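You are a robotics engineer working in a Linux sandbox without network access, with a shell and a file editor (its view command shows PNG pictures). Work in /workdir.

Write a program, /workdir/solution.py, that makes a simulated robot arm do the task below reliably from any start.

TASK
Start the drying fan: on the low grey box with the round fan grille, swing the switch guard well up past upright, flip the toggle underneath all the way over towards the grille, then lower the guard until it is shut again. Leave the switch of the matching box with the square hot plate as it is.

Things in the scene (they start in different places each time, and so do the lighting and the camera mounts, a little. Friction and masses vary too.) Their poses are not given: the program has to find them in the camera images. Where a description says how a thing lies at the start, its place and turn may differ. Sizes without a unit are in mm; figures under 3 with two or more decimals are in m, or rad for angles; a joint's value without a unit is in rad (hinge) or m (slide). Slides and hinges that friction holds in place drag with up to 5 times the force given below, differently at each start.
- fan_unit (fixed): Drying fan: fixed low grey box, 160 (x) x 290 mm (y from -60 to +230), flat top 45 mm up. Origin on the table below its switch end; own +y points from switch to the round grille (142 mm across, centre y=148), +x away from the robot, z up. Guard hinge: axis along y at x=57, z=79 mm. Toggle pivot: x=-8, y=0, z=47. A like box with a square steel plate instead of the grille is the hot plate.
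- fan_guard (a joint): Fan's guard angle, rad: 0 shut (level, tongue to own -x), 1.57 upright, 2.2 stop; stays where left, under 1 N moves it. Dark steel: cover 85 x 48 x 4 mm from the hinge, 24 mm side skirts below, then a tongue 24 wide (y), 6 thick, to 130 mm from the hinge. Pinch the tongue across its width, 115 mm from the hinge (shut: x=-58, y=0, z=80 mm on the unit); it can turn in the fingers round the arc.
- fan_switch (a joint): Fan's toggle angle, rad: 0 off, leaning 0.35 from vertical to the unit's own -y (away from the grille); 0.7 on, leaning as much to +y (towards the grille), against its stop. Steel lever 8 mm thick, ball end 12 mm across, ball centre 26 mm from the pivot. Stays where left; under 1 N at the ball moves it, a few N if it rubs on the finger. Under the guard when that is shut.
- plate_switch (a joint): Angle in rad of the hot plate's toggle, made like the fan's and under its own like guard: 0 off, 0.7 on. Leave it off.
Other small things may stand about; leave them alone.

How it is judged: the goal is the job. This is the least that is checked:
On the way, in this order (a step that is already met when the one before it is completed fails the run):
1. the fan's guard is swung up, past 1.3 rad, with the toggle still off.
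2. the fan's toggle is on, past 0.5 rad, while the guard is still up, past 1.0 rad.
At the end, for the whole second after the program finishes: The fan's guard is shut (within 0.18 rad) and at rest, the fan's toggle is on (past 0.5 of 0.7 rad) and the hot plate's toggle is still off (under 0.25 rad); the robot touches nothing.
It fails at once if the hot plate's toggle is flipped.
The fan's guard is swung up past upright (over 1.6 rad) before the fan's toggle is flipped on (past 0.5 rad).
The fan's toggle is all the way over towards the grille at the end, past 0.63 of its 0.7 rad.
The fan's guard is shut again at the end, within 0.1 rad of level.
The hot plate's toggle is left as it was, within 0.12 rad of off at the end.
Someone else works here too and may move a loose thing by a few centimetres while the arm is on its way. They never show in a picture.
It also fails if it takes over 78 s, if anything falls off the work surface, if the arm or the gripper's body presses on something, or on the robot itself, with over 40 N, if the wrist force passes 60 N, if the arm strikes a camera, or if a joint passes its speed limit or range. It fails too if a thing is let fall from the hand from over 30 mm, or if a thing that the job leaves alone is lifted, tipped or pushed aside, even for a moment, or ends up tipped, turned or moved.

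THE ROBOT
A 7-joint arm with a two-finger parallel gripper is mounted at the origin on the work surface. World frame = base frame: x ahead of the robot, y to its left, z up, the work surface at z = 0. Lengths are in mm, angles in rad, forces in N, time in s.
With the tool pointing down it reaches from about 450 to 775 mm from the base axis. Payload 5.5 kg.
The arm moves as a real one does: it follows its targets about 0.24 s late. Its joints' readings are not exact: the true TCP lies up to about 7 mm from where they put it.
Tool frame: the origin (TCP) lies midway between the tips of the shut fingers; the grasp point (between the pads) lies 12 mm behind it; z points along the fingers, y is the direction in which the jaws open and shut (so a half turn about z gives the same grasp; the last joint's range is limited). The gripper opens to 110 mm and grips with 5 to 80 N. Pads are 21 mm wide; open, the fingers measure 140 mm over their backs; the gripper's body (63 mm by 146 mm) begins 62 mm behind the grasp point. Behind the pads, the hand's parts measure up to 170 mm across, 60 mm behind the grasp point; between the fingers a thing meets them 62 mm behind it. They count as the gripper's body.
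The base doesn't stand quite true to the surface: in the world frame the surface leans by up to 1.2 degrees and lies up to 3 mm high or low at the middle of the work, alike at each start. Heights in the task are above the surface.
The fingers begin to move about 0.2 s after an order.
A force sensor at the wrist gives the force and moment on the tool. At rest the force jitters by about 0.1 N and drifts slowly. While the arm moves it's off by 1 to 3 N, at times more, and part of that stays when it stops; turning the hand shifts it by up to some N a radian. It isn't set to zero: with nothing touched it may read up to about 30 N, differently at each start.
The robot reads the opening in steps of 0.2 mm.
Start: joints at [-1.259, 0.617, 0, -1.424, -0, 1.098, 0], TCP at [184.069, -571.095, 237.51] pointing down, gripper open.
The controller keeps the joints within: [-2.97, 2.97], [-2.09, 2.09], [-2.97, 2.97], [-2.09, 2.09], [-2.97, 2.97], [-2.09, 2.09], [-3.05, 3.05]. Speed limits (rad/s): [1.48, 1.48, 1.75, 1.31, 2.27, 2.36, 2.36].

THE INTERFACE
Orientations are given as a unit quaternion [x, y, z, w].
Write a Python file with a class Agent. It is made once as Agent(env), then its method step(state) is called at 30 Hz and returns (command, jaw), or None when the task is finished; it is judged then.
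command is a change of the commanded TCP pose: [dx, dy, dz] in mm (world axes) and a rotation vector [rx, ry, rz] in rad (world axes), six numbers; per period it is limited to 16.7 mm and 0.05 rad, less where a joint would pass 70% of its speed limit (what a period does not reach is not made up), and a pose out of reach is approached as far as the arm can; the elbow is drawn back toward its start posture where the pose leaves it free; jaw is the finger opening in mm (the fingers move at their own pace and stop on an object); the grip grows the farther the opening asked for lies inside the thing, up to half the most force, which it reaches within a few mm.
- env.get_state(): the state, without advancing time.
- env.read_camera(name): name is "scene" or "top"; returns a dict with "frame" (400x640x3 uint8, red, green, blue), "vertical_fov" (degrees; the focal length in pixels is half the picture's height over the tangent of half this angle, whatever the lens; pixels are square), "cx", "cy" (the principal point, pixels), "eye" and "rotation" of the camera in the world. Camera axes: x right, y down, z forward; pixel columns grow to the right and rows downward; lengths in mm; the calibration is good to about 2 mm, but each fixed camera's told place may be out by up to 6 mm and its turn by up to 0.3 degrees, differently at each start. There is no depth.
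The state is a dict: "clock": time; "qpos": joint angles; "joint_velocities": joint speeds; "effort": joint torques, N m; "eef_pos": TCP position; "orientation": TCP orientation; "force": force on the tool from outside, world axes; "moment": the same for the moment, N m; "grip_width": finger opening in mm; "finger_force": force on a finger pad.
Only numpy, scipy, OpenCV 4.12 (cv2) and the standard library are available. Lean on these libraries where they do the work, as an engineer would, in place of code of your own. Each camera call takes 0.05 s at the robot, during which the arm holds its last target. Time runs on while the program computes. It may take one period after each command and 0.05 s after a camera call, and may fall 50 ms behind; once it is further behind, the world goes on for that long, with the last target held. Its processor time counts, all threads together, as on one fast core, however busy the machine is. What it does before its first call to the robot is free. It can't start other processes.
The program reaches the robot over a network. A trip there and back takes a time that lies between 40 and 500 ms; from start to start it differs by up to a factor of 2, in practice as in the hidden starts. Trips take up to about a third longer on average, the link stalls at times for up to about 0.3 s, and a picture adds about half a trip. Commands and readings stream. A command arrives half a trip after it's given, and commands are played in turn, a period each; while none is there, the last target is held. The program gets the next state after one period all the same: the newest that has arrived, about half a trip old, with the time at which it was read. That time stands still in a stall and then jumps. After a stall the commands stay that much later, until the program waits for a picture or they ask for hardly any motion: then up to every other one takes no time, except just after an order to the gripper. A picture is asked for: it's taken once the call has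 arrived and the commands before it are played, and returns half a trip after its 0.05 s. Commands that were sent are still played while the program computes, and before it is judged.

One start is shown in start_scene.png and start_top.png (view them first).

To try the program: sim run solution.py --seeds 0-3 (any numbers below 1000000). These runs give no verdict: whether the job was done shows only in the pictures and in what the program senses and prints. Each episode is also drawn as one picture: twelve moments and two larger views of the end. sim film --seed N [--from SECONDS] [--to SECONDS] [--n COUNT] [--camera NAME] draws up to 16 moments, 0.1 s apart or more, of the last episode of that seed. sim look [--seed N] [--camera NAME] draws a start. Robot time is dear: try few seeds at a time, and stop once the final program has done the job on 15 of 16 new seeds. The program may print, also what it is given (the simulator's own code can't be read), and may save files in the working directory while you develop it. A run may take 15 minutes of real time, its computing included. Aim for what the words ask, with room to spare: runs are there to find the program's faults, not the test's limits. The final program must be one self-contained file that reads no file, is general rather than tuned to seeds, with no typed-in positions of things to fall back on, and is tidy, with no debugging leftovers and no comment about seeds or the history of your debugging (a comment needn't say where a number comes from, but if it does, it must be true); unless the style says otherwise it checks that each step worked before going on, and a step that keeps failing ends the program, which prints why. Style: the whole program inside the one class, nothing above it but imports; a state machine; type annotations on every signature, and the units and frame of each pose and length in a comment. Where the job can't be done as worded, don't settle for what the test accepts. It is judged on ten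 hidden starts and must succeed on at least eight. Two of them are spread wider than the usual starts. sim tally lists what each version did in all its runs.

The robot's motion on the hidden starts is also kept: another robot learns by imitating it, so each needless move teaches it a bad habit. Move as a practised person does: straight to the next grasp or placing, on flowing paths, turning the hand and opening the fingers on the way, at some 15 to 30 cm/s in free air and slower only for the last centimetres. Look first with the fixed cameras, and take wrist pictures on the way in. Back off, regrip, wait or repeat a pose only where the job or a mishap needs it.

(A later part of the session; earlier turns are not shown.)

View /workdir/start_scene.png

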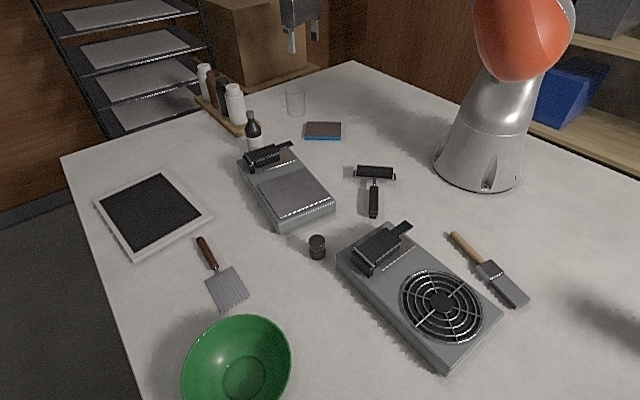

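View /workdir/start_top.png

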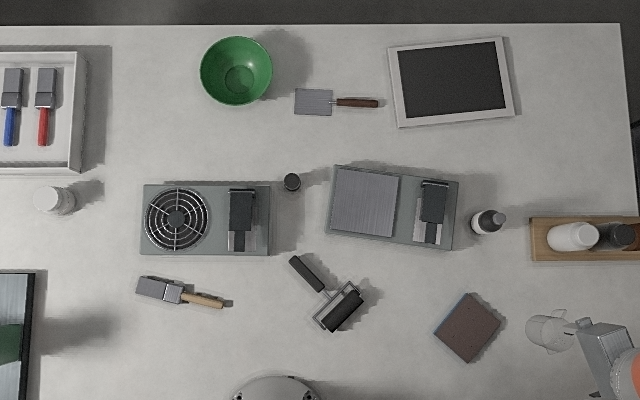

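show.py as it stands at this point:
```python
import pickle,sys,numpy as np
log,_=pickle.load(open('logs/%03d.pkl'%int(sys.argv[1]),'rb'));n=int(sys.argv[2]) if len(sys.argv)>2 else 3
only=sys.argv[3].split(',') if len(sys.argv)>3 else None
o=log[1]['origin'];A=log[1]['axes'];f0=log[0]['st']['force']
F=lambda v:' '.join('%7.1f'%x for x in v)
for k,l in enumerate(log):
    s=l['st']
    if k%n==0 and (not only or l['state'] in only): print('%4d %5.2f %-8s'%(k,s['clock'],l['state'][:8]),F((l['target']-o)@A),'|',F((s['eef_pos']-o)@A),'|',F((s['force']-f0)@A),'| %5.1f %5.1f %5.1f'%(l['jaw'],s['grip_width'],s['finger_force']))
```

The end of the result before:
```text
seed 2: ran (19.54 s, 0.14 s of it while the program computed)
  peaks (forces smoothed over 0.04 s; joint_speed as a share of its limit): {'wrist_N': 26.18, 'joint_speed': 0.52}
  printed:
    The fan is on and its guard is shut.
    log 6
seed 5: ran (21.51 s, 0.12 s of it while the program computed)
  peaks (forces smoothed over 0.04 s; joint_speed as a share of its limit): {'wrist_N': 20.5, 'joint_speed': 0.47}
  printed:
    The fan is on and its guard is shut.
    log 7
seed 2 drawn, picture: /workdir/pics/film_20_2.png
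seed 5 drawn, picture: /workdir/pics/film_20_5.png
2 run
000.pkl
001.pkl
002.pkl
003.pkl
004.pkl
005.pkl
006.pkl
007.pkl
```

```bash
cd /workdir; python3 show.py 6 4
```

View /workdir/pics/film_20_2.png

```text
   0  0.00 LOOK      -341.7  -354.7   236.9 |  -341.7  -354.7   236.9 |     0.0     0.0     0.0 | 110.4 110.4   0.0
   4  0.51 APPROACH  -338.0  -350.0   236.4 |  -341.7  -354.7   236.9 |    -0.0    -0.0     0.1 |  56.0 110.4   0.0
   8  0.64 APPROACH  -328.6  -338.2   235.1 |  -341.1  -353.9   236.8 |    -0.2    -0.1     0.0 |  56.0 110.4   0.0
  12  0.78 APPROACH  -312.4  -317.7   232.8 |  -338.3  -350.3   236.4 |    -0.7    -1.4     0.4 |  56.0  78.1   0.0
  16  0.91 APPROACH  -290.4  -289.9   229.6 |  -330.6  -340.7   235.3 |    -0.1    -1.8     0.1 |  56.0  57.3   0.0
  20  1.04 APPROACH  -267.5  -260.9   226.4 |  -316.6  -323.5   233.4 |    -1.2    -1.3     0.8 |  56.0  56.0   0.0
  24  1.18 APPROACH  -244.6  -232.0   223.1 |  -297.0  -299.4   230.7 |    -1.2    -1.0    -0.1 |  56.0  56.0   0.0
  28  1.31 APPROACH  -221.7  -203.0   219.9 |  -275.1  -272.2   227.6 |    -0.1    -1.4    -0.6 |  56.0  56.0   0.0
  32  1.44 APPROACH  -198.8  -174.1   216.6 |  -252.4  -243.7   224.4 |    -0.1     0.2    -1.1 |  56.0  56.0   0.0
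  36  1.57 APPROACH  -175.9  -145.1   213.3 |  -229.5  -214.9   221.1 |    -0.4     0.8     0.3 |  56.0  56.0   0.0
  40  1.71 APPROACH  -152.9  -116.2   210.1 |  -206.7  -186.0   217.8 |     1.0    -0.3    -1.2 |  56.0  56.0   0.0
  44  1.84 APPROACH  -130.0   -87.2   206.8 |  -183.8  -157.1   214.6 |     1.3     0.1    -0.4 |  56.0  56.0   0.0
  48  1.98 APPROACH  -107.1   -58.3   203.6 |  -161.0  -128.2   211.3 |    -1.0     1.0    -1.1 |  56.0  56.0   0.0
  52  2.10 APPROACH   -84.4   -29.6   198.0 |  -139.5  -101.1   208.3 |     0.5     0.4    -0.7 |  56.0  56.0   0.0
  56  2.24 APPROACH   -66.9    -7.5   176.9 |  -115.2   -70.4   204.7 |    -0.7     0.5     0.5 |  56.0  56.0   0.0
  60  2.38 APPROACH   -62.2    -1.5   146.5 |   -92.7   -42.1   198.5 |    -0.3     1.1     1.7 |  56.0  56.0   0.0
  64  2.51 APPROACH   -61.3    -0.3   120.2 |   -75.0   -19.6   181.8 |     1.6     1.8     1.7 |  56.0  56.0   0.0
  68  2.64 APPROACH   -61.0    -0.1    99.2 |   -66.0    -7.8   156.6 |     0.5     0.9    -0.4 |  56.0  56.0   0.0
  72  2.77 APPROACH   -61.0    -0.0    83.5 |   -62.5    -2.9   131.0 |     0.3     1.9    -1.3 |  56.0  56.0   0.0
  76  2.91 APPROACH   -61.0    -0.0    72.9 |   -61.3    -1.0   108.7 |    -0.6     1.2    -1.2 |  56.0  56.0   0.0
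  80  3.04 APPROACH   -61.0    -0.0    69.0 |   -61.0    -0.3    91.2 |     0.4    -0.0    -0.3 |  56.0  56.0   0.0
  84  3.17 PINCH      -61.0     0.0    67.0 |   -61.0    -0.1    79.1 |     0.0     0.1    -0.5 |  56.0  56.0   0.0
  88  3.31 PINCH      -61.0     0.0    67.0 |   -61.0    -0.0    72.0 |     0.2    -0.2    -0.2 |  56.0  56.0   0.0
  92  3.44 PINCH      -61.0     0.0    67.0 |   -61.1     0.0    68.6 |     0.1     0.5     0.0 |  42.0  56.0   0.0
  96  3.58 PINCH      -61.0     0.0    67.0 |   -61.0    -0.0    67.5 |     0.2     0.4     0.2 |  40.0  56.0   0.0
 100  3.71 PINCH      -61.0     0.0    67.0 |   -61.0    -0.0    67.1 |     0.0     0.4     0.3 |  38.0  44.3   0.0
 104  3.84 PINCH      -61.0     0.0    67.0 |   -61.0    -0.0    67.0 |    -0.0     0.4     0.3 |  36.0  41.0   0.0
 108  3.98 PINCH      -61.0     0.0    67.0 |   -61.0    -0.0    67.0 |     0.0     0.3     0.3 |  34.0  38.9   0.0
 112  4.11 PINCH      -61.0     0.0    67.0 |   -61.0    -0.0    67.0 |     0.0     0.4     0.3 |  32.0  36.9   0.0
 116  4.23 PINCH      -61.0     0.0    67.0 |   -61.0    -0.0    67.0 |    -0.1     0.2     0.4 |  30.0  35.0   0.0
 120  4.38 PINCH      -61.0     0.0    67.0 |   -61.0    -0.0    67.0 |     0.0     0.3     0.4 |  28.0  32.8   0.0
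 124  4.51 PINCH      -61.0     0.0    67.0 |   -61.0    -0.0    67.0 |     0.1     0.4     0.3 |  26.0  30.9   0.0
 128  4.64 PINCH      -61.0    -3.0    67.0 |   -61.0    -0.4    67.0 |    -0.3    -7.1    -0.7 |  24.0  28.8   3.8
 132  4.77 PINCH      -61.0    -3.1    67.0 |   -61.1    -1.0    67.1 |    -0.5   -11.1    -0.9 |  23.5  27.2   5.9
 136  4.91 PINCH      -61.0    -3.2    67.0 |   -61.0    -2.4    67.1 |    -0.4    -6.4    -0.3 |  23.5  24.9   3.4
 140  5.04 PINCH      -61.0    -3.2    67.0 |   -61.0    -3.1    67.1 |    -0.5    -3.0     0.5 |  23.5  23.9  15.7
 144  5.17 RAISE_GU   -60.7    -3.3    72.2 |   -61.0    -3.2    67.0 |    -0.3    -0.7     0.8 |  23.5  23.9  15.9
 148  5.31 RAISE_GU   -58.8    -3.3    86.3 |   -61.0    -3.2    67.5 |     0.7     0.0    -2.3 |  23.5  23.9  15.9
 152  5.44 RAISE_GU   -54.8    -3.3   101.5 |   -60.7    -3.3    71.9 |     0.2     0.1    -3.4 |  23.5  23.9  15.9
 156  5.58 RAISE_GU   -48.8    -3.3   115.9 |   -59.4    -3.3    82.4 |    -3.5     1.5    -2.4 |  23.5  23.9  15.9
 160  5.71 RAISE_GU   -41.0    -3.2   129.3 |   -56.2    -3.3    95.9 |    -4.0     1.5    -1.3 |  23.5  23.9  15.6
 164  5.84 RAISE_GU   -31.5    -3.2   141.5 |   -50.9    -3.3   109.9 |    -4.7     2.6    -0.3 |  23.5  23.9  15.2
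 168  5.97 RAISE_GU   -20.5    -3.1   152.3 |   -43.7    -3.2   123.5 |    -3.0     3.6    -1.5 |  23.5  23.9  14.9
 172  6.10 RAISE_GU    -8.2    -3.0   161.4 |   -35.3    -3.2   135.3 |    -0.7     3.6    -3.1 |  23.5  23.9  14.8
 176  6.24 RAISE_GU     5.2    -2.9   168.8 |   -24.3    -3.1   147.3 |     1.7     2.9    -5.9 |  23.5  23.9  14.8
 180  6.37 RAISE_GU    19.4    -2.9   174.3 |   -13.3    -3.0   156.4 |     2.7     4.1    -8.5 |  23.5  23.9  15.0
 184  6.51 RAISE_GU    34.2    -2.8   177.8 |     0.3    -2.9   165.0 |     2.1     2.6    -9.5 |  23.5  23.9  15.3
 188  6.64 RAISE_GU    49.3    -2.7   179.2 |    14.0    -2.8   171.1 |    -0.4     2.2   -10.3 |  23.5  23.9  15.9
 192  6.77 RAISE_GU    64.3    -2.7   178.7 |    27.4    -2.8   175.1 |    -0.2     3.0    -9.6 |  23.5  23.9  16.4
 196  6.91 RAISE_GU    78.4    -2.6   176.3 |    43.1    -2.7   177.5 |    -3.1     2.7    -9.4 |  23.5  23.9  16.6
 200  7.04 RAISE_GU    87.8    -2.5   173.6 |    58.0    -2.6   177.7 |    -4.1     3.1   -10.5 |  23.5  23.9  16.6
 204  7.17 RAISE_GU    92.0    -2.5   172.0 |    71.7    -2.5   176.1 |    -4.9     2.2   -11.9 |  23.5  23.9  16.3
 208  7.31 RAISE_GU    93.1    -2.4   171.5 |    82.1    -2.4   173.8 |    -6.6     1.2   -12.4 |  23.5  23.9  16.0
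 212  7.44 RAISE_GU    93.1    -2.4   171.5 |    88.0    -2.4   171.9 |    -7.9     0.4   -13.5 |  23.5  23.9  15.8
 216  7.58 RAISE_GU    93.1    -2.4   171.5 |    90.6    -2.3   171.0 |    -8.8     0.4   -14.0 |  46.0  23.9  15.8
 220  7.71 REACH_TO    92.7    -2.4   171.9 |    91.5    -2.3   170.7 |    -9.5     0.4   -14.6 |  46.0  23.9  15.8
 224  7.83 REACH_TO    86.8    -2.4   176.8 |    92.7    -2.4   171.3 |    -0.0    -0.0     0.5 |  46.0  36.9   0.0
 228  7.97 REACH_TO    70.4    -2.3   184.8 |    92.3    -2.4   172.2 |     0.3     0.2    -0.3 |  46.0  45.5   0.0
 232  8.11 REACH_TO    43.2    -2.0   188.5 |    87.2    -2.4   175.9 |     1.9     0.5     0.5 |  46.0  45.9   0.0
 236  8.24 REACH_TO    15.5    -1.6   180.8 |    74.0    -2.4   182.1 |     1.3     0.7     0.1 |  46.0  45.9   0.0
 240  8.38 REACH_TO    -1.6    -1.3   158.1 |    51.9    -2.4   185.8 |     0.1     0.5     0.9 |  46.0  45.9   0.0
 244  8.51 REACH_TO    -6.6    -1.2   130.4 |    27.1    -2.2   180.6 |    -0.9     0.1     1.5 |  46.0  45.9   0.0
 248  8.64 REACH_TO    -7.7    -1.2   106.9 |     8.4    -2.0   163.4 |    -0.1    -0.3     0.8 |  46.0  45.9   0.0
 252  8.78 REACH_TO    -8.0    -1.2    88.6 |    -1.4    -1.7   139.7 |    -0.9    -0.2    -0.4 |  46.0  45.9   0.0
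 256  8.91 REACH_TO    -8.0    -1.2    75.5 |    -5.5    -1.5   116.5 |    -0.9     0.4    -0.1 |  46.0  45.9   0.0
 260  9.04 REACH_TO    -8.0    -1.2    67.7 |    -7.0    -1.4    97.0 |    -0.4     0.2    -0.3 |  46.0  45.9   0.0
 264  9.18 REACH_TO    -8.0    -1.2    65.0 |    -7.7    -1.3    82.1 |     0.1     0.4    -1.1 |  46.0  45.9   0.0
 268  9.31 FLIP_TOG    -8.0     2.8    65.0 |    -8.0    -1.2    72.4 |     0.1     0.4    -0.5 |  46.0  45.9   0.0
 272  9.44 FLIP_TOG    -8.0     6.8    65.0 |    -8.0    -0.6    67.5 |     0.3     0.0    -0.2 |  46.0  45.9   0.0
 276  9.57 FLIP_TOG    -8.0    10.8    65.0 |    -8.0     1.9    65.8 |     0.0    -0.3    -0.2 |  46.0  45.9   0.0
 280  9.62 FLIP_TOG    -8.0    14.8    65.0 |    -8.0     2.9    65.6 |    -0.2     0.1    -0.1 |  46.0  45.9   0.0
 284  9.84 FLIP_TOG    -8.0    17.9    65.0 |    -7.9     8.4    65.2 |    -0.1    -1.9     2.5 |  46.0  45.9   1.2
 288  9.97 FLIP_TOG    -8.0    19.7    65.0 |    -8.0    11.0    65.1 |     0.1    -2.1     2.2 |  46.0  45.9   1.0
 292 10.11 FLIP_TOG    -8.0    20.7    65.0 |    -8.0    14.2    65.1 |     0.1    -1.4     1.4 |  46.0  45.9   0.8
 296 10.24 FLIP_TOG    -8.0    21.5    65.0 |    -7.9    17.1    65.1 |    -0.2    -1.3     1.5 |  46.0  45.9   0.6
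 300 10.38 FLIP_TOG    -8.0    22.1    65.0 |    -8.0    18.9    65.1 |    -0.2    -2.0     0.8 |  46.0  45.9   1.2
 304 10.51 FLIP_TOG    -8.0    22.7    65.0 |    -8.0    20.2    65.1 |    -0.0    -1.8     1.2 |  46.0  45.9   1.2
 308 10.64 FLIP_TOG    -8.0    23.5    65.0 |    -8.0    21.1    65.1 |     0.0    -2.0     0.8 |  46.0  45.9   1.4
 312 10.78 FLIP_TOG    -8.0    24.1    65.0 |    -8.0    21.5    65.1 |    -0.0    -7.4     0.1 |  46.0  46.1   3.7
 316 10.91 REACH_GU    -8.0    20.1    68.1 |    -7.9    21.9    65.1 |     0.0   -13.3    -1.6 |  46.0  46.1   6.0
 320 11.04 REACH_GU    -8.0    15.7    83.3 |    -8.0    22.1    65.1 |     0.3   -16.8    -3.4 |  46.0  46.1   7.5
 324 11.18 REACH_GU    -8.0    12.2   109.3 |    -8.1    21.3    67.0 |    -0.2     0.9    -1.3 |  46.0  46.1   0.1
 328 11.31 REACH_GU    -7.8     8.4   138.3 |    -8.1    18.2    76.4 |    -0.4     0.2    -1.3 |  46.0  45.9   0.0
 332 11.44 REACH_GU    -2.9     3.5   166.6 |    -7.9    14.4    95.6 |     0.3     0.4    -0.7 |  46.0  45.9   0.0
 336 11.57 REACH_GU    17.7    -0.6   185.7 |    -7.4    10.6   121.1 |     0.2     0.3    -0.7 |  46.0  45.9   0.0
 340 11.71 REACH_GU    43.7    -1.9   189.5 |    -4.2     6.1   148.4 |    -1.6     1.1     0.7 |  46.0  45.9   0.0
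 344 11.83 REACH_GU    64.7    -2.3   186.7 |     7.6     2.0   170.0 |    -1.2    -0.7     1.8 |  46.0  45.9   0.0
 348 11.97 REACH_GU    79.6    -2.4   181.1 |    28.3    -0.8   182.6 |    -0.1     0.9     2.2 |  46.0  45.9   0.0
 352 12.11 REACH_GU    88.6    -2.4   175.5 |    51.2    -2.0   186.0 |     0.3     0.5     0.3 |  46.0  45.9   0.0
 356 12.24 REACH_GU    92.4    -2.4   172.1 |    68.8    -2.4   183.5 |     1.3    -0.1    -0.4 |  46.0  45.9   0.0
 360 12.38 PINCH       93.1    -2.4   171.5 |    81.2    -2.5   178.8 |     0.5     0.6    -0.1 |  46.0  45.9   0.0
 364 12.51 PINCH       93.1    -2.4   171.5 |    88.4    -2.5   174.7 |     0.7    -0.2    -0.2 |  46.0  45.9   0.0
 368 12.64 PINCH       93.1    -2.4   171.5 |    91.5    -2.5   172.5 |    -0.1     0.2     0.2 |  24.5  45.9   0.0
 372 12.77 PINCH       93.1    -2.4   171.5 |    92.5    -2.5   171.9 |    -0.0     0.4     0.1 |  23.5  45.9   0.0
 376 12.91 PINCH       93.1    -2.4   171.5 |    92.9    -2.5   171.6 |    -0.2     0.4     0.1 |  23.5  31.9   0.0
 380 13.04 PINCH       93.1    -2.4   171.5 |    93.0    -2.5   171.5 |    -0.4     1.9     0.8 |  23.5  24.1   1.0
 384 13.18 LOWER_GU    91.5    -2.4   172.1 |    93.0    -2.4   171.5 |    -0.9     1.5     1.2 |  23.5  23.9  16.3
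 388 13.31 LOWER_GU    82.6    -2.4   174.9 |    93.0    -2.4   171.5 |     0.5     1.5     0.1 |  23.5  23.9  16.3
 392 13.44 LOWER_GU    67.9    -2.4   177.8 |    91.4    -2.4   172.1 |     3.7     0.4    -1.2 |  23.5  23.9  16.3
 396 13.57 LOWER_GU    52.9    -2.4   178.8 |    84.8    -2.4   174.5 |     6.0     0.6     5.2 |  23.5  23.9  16.5
 400 13.71 LOWER_GU    37.9    -2.4   177.8 |    73.3    -2.5   177.3 |     6.2     1.2    12.7 |  23.5  23.9  16.7
 404 13.84 LOWER_GU    23.1    -2.3   174.9 |    59.5    -2.6   178.9 |     5.1     1.2    16.9 |  23.5  23.9  16.9
 408 13.97 LOWER_GU     8.8    -2.3   170.1 |    44.7    -2.6   178.5 |     2.4     1.8    17.6 |  23.5  23.9  16.8
 412 14.11 LOWER_GU    -4.8    -2.3   163.4 |    29.7    -2.7   176.2 |     1.2     0.6    15.4 |  23.5  23.9  16.5
 416 14.24 LOWER_GU   -17.5    -2.3   154.8 |    15.1    -2.7   172.0 |    -1.8     0.1    12.5 |  23.5  23.9  16.1
 420 14.37 LOWER_GU   -28.9    -2.3   144.5 |     1.9    -2.7   166.2 |    -1.7    -0.9    10.2 |  23.5  23.9  15.6
 424 14.51 LOWER_GU   -38.9    -2.3   132.8 |   -12.0    -2.7   157.8 |    -3.0    -1.7     7.8 |  23.5  23.9  15.3
 428 14.63 LOWER_GU   -47.2    -2.4   119.7 |   -23.2    -2.7   148.7 |    -3.4    -1.6     7.1 |  23.5  23.9  15.1
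 432 14.78 LOWER_GU   -53.8    -2.5   105.6 |   -34.4    -2.8   136.9 |    -3.4    -2.0     5.6 |  23.5  23.9  15.1
 436 14.91 LOWER_GU   -58.4    -2.5    90.7 |   -43.4    -2.8   124.4 |    -3.5    -2.7     4.4 |  23.5  23.9  15.3
 440 15.04 LOWER_GU   -60.6    -2.6    78.0 |   -50.5    -2.9   110.7 |    -3.1    -3.6     3.9 |  23.5  23.9  15.7
 444 15.18 LOWER_GU   -61.3    -2.7    70.3 |   -55.8    -3.0    96.5 |    -2.5    -2.5     2.7 |  23.5  23.9  16.0
 448 15.30 LOWER_GU   -61.5    -2.8    67.7 |   -58.7    -3.0    84.5 |     0.4    -2.8     2.1 |  23.5  23.9  16.2
 452 15.44 SEAT_GUA   -61.5    -2.8    66.6 |   -60.1    -3.1    75.0 |     4.7    -2.8     1.7 |  23.5  23.9  16.2
 456 15.57 SEAT_GUA   -61.5    -2.8    65.6 |   -60.6    -3.1    70.2 |     5.6    -2.3     1.9 |  23.5  23.9  16.2
 460 15.70 SEAT_GUA   -61.5    -2.8    64.5 |   -60.7    -3.1    68.0 |     6.1    -2.2     2.2 |  23.5  23.9  16.2
 464 15.84 SEAT_GUA   -61.5    -2.8    63.4 |   -60.8    -3.1    66.4 |     5.7    -2.2     2.2 |  23.5  23.9  16.2
 468 15.97 SEAT_GUA   -61.5    -2.8    62.4 |   -60.8    -3.1    65.2 |     5.7    -2.2     2.2 |  23.5  23.9  16.2
 472 16.11 SEAT_GUA   -61.5    -2.8    61.3 |   -60.9    -3.1    64.1 |     5.0    -2.2     2.4 |  23.5  23.9  16.2
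 476 16.24 SEAT_GUA   -61.5    -2.8    60.2 |   -60.9    -3.1    63.0 |     5.5    -2.4     2.4 |  23.5  23.9  16.1
 480 16.38 SEAT_GUA   -61.5    -2.8    59.2 |   -60.9    -3.1    62.0 |     5.4    -2.3     2.2 |  23.5  23.9  16.1
 484 16.51 SEAT_GUA   -61.5    -2.8    58.1 |   -60.9    -3.1    60.9 |     4.9    -2.2     6.2 |  23.5  23.9  16.1
 488 16.64 LEAVE      -61.5    -2.8    58.1 |   -60.8    -3.2    60.2 |    -0.3    -0.5    26.1 |  56.0  23.9  16.0
 492 16.77 LEAVE      -61.5    -2.8    59.3 |   -60.8    -3.2    59.4 |    -0.2    -0.5    25.7 |  56.0  23.9  15.2
 496 16.79 LEAVE      -61.5    -2.8    69.3 |   -60.8    -3.2    59.3 |    -0.1    -0.6    25.6 |  56.0  23.9  15.1
 500 17.04 LEAVE      -61.5    -2.8    88.3 |   -61.5    -2.8    58.4 |    -0.0     0.2     0.0 |  56.0  55.6   0.0
 504 17.17 LEAVE      -61.5    -2.8   105.7 |   -61.6    -2.8    59.5 |    -0.7     0.2    -0.7 |  56.0  56.0   0.0
 508 17.31 LEAVE      -61.5    -2.8   118.2 |   -61.6    -2.8    67.0 |     0.1     0.6    -0.9 |  56.0  56.0   0.0
 512 17.44 LEAVE      -61.5    -2.8   125.6 |   -61.4    -2.9    81.5 |    -0.2     0.5    -1.4 |  56.0  56.0   0.0
 516 17.57 LEAVE      -61.5    -2.8   128.1 |   -61.3    -2.9    97.8 |     0.6     0.7     0.2 |  56.0  56.0   0.0
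 520 17.71 LEAVE      -61.5    -2.8   128.1 |   -61.3    -2.9   111.4 |     0.0    -0.3    -0.0 |  56.0  56.0   0.0
 524 17.84 LEAVE      -61.5    -2.8   128.1 |   -61.4    -2.9   120.8 |     0.0     0.7     0.9 |  56.0  56.0   0.0
```

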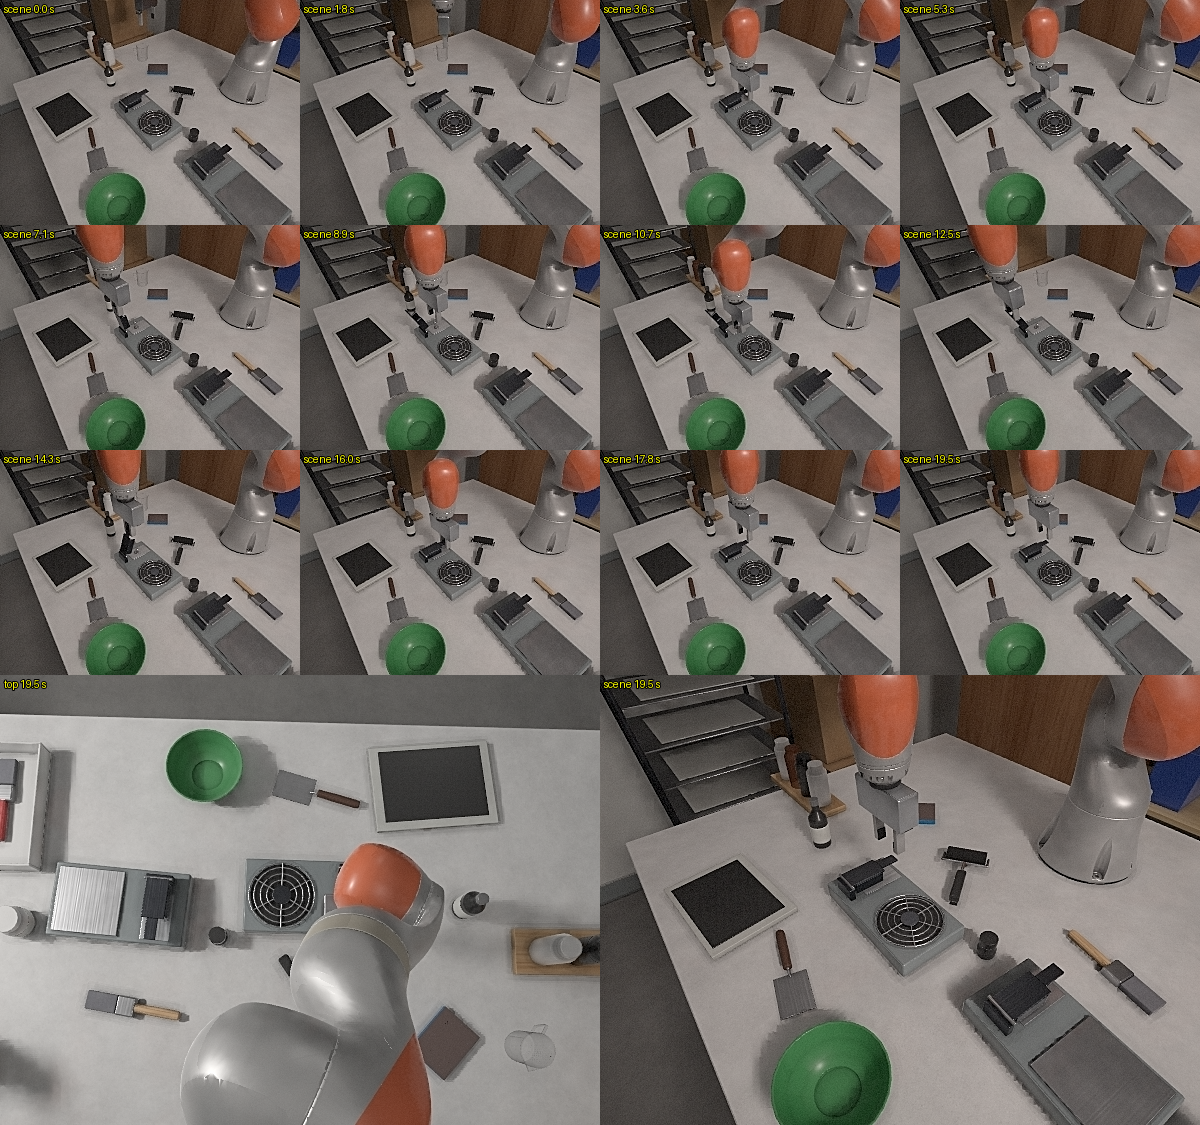

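```bash
cd /workdir; cat > summ.py <<'E'
import pickle,sys,numpy as np
for k in range(int(sys.argv[1]),int(sys.argv[2])+1):
    log,_=pickle.load(open('logs/%03d.pkl'%k,'rb'));o=log[1]['origin'];A=log[1]['axes']
    S=np.array([l['state'] for l in log]);P=np.array([(l['st']['eef_pos']-o)@A for l in log]);T=np.array([(l['target']-o)@A for l in log])
    G=np.array([l['st']['finger_force'] for l in log]);Q=np.array([l['st']['qpos'] for l in log])
    i=np.argmax(S=='PINCH')+8;F=(np.array([l['st']['force'] for l in log])-log[i]['st']['force'])@A;N=np.linalg.norm(F,axis=1)
    pk={s[:7]:round(N[S==s].max()) for s in dict.fromkeys(S) if s not in('LOOK','DONE','APPROACH')}
    y0=T[np.argmax(S=='RAISE_GUARD'),1];j=np.argmax(S=='REACH_GUARD');m=np.argmax(S=='LEAVE');t=np.argmax(S=='REACH_TOGGLE')
    fl=(S=='FLIP_TOGGLE')&(P[:,1]-y0<21)
    print(k,o.round(),'yaw %.2f'%np.arctan2(A[1,0],A[0,0]),'y0 %.1f top'%y0,T[t].round(1),'stop %.1f drag %.1f seat %.1f low %.1f grip %.0f-%.0f q4 %.2f'%(P[j,1]-y0,-F[fl,1].min(),P[m,2],P[m:,2].min(),*np.percentile(G[(S=='RAISE_GUARD')|(S=='LOWER_GUARD')],[0,100]),Q[:,3].min()),'\n     ',pk)
E
sim run dev.py --seeds 3,4,6,7,9,10 | grep -v drawn; python3 summ.py 6 13
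```

```text
seed 3: ran (20.4 s, 0.11 s of it while the program computed)
  peaks (forces smoothed over 0.04 s; joint_speed as a share of its limit): {'wrist_N': 28.52, 'joint_speed': 0.51}
  printed:
    The fan is on and its guard is shut.
    log 10
seed 4: ran (19.96 s, 0.1 s of it while the program computed)
  peaks (forces smoothed over 0.04 s; joint_speed as a share of its limit): {'wrist_N': 29.62, 'joint_speed': 0.63}
  printed:
    The fan is on and its guard is shut.
    log 9
seed 6: ran (20.06 s)
  peaks (forces smoothed over 0.04 s; joint_speed as a share of its limit): {'wrist_N': 28.64, 'joint_speed': 0.41}
  printed:
    The fan is on and its guard is shut.
    log 8
seed 7: ran (20.57 s, 0.12 s of it while the program computed)
  peaks (forces smoothed over 0.04 s; joint_speed as a share of its limit): {'wrist_N': 22.04, 'joint_speed': 0.53}
  printed:
    The fan is on and its guard is shut.
    log 11
seed 9: ran (21.47 s, 0.07 s of it while the program computed)
  peaks (forces smoothed over 0.04 s; joint_speed as a share of its limit): {'wrist_N': 31.71, 'joint_speed': 0.55}
  printed:
    The fan is on and its guard is shut.
    log 13
seed 10: ran (20.46 s, 0.08 s of it while the program computed)
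  peaks (forces smoothed over 0.04 s; joint_speed as a share of its limit): {'wrist_N': 22.08, 'joint_speed': 0.5}
  printed:
    The fan is on and its guard is shut.
    log 12
6 run
6 [ 530. -221.    1.] yaw -0.01 y0 -3.2 top [ 92.7  -2.4 171.9] stop 24.8 drag 4.1 seat 60.7 low 58.3 grip 15-17 q4 -1.77 
      {'PINCH': 12, 'RAISE_G': 17, 'REACH_T': 17, 'FLIP_TO': 8, 'REACH_G': 18, 'LOWER_G': 18, 'SEAT_GU': 8, 'LEAVE': 28}
7 [538. 161.   0.] yaw -0.25 y0 1.9 top [ 93.3   2.1 171.4] stop 25.3 drag 4.1 seat 56.9 low 56.1 grip 6-11 q4 -1.89 
      {'PINCH': 13, 'RAISE_G': 17, 'REACH_T': 16, 'FLIP_TO': 8, 'REACH_G': 18, 'LOWER_G': 20, 'SEAT_GU': 9, 'LEAVE': 13}
8 [ 485. -320.   -0.] yaw 0.19 y0 1.8 top [ 90.7   3.7 174.6] stop 24.6 drag 4.1 seat 65.4 low 61.2 grip 17-19 q4 -1.72 
      {'PINCH': 13, 'RAISE_G': 28, 'REACH_T': 7, 'FLIP_TO': 7, 'REACH_G': 17, 'LOWER_G': 19, 'SEAT_GU': 20, 'LEAVE': 30}
9 [ 556. -292.    0.] yaw -0.39 y0 3.9 top [ 91.5   4.6 173.7] stop 25.0 drag 4.8 seat 61.9 low 59.0 grip 14-17 q4 -1.65 
      {'PINCH': 17, 'RAISE_G': 15, 'REACH_T': 9, 'FLIP_TO': 7, 'REACH_G': 16, 'LOWER_G': 11, 'SEAT_GU': 10, 'LEAVE': 31}
10 [420. 217.  -1.] yaw 0.55 y0 1.2 top [ 91.4   2.8 174.4] stop 25.6 drag 3.8 seat 66.0 low 62.9 grip 17-20 q4 -2.01 
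      {'PINCH': 13, 'RAISE_G': 26, 'REACH_T': 5, 'FLIP_TO': 7, 'REACH_G': 21, 'LOWER_G': 18, 'SEAT_GU': 14, 'LEAVE': 31}
11 [ 517. -222.    0.] yaw -0.18 y0 1.8 top [ 92.1   2.1 173. ] stop 24.9 drag 4.1 seat 60.1 low 57.4 grip 14-16 q4 -1.82 
      {'PINCH': 15, 'RAISE_G': 8, 'REACH_T': 9, 'FLIP_TO': 9, 'REACH_G': 14, 'LOWER_G': 8, 'SEAT_GU': 9, 'LEAVE': 24}
12 [ 440. -315.   -0.] yaw -0.27 y0 -0.0 top [ 93.1   0.2 172. ] stop 25.0 drag 6.6 seat 57.7 low 56.1 grip 11-15 q4 -1.88 
      {'PINCH': 4, 'RAISE_G': 15, 'REACH_T': 15, 'FLIP_TO': 9, 'REACH_G': 19, 'LOWER_G': 14, 'SEAT_GU': 5, 'LEAVE': 23}
13 [504. 276.   2.] yaw 0.42 y0 -0.4 top [ 91.9   1.6 173.2] stop 26.0 drag 6.3 seat 62.3 low 59.4 grip 16-18 q4 -1.90 
      {'PINCH': 7, 'RAISE_G': 13, 'REACH_T': 10, 'FLIP_TO': 9, 'REACH_G': 18, 'LOWER_G': 11, 'SEAT_GU': 10, 'LEAVE': 32}
```

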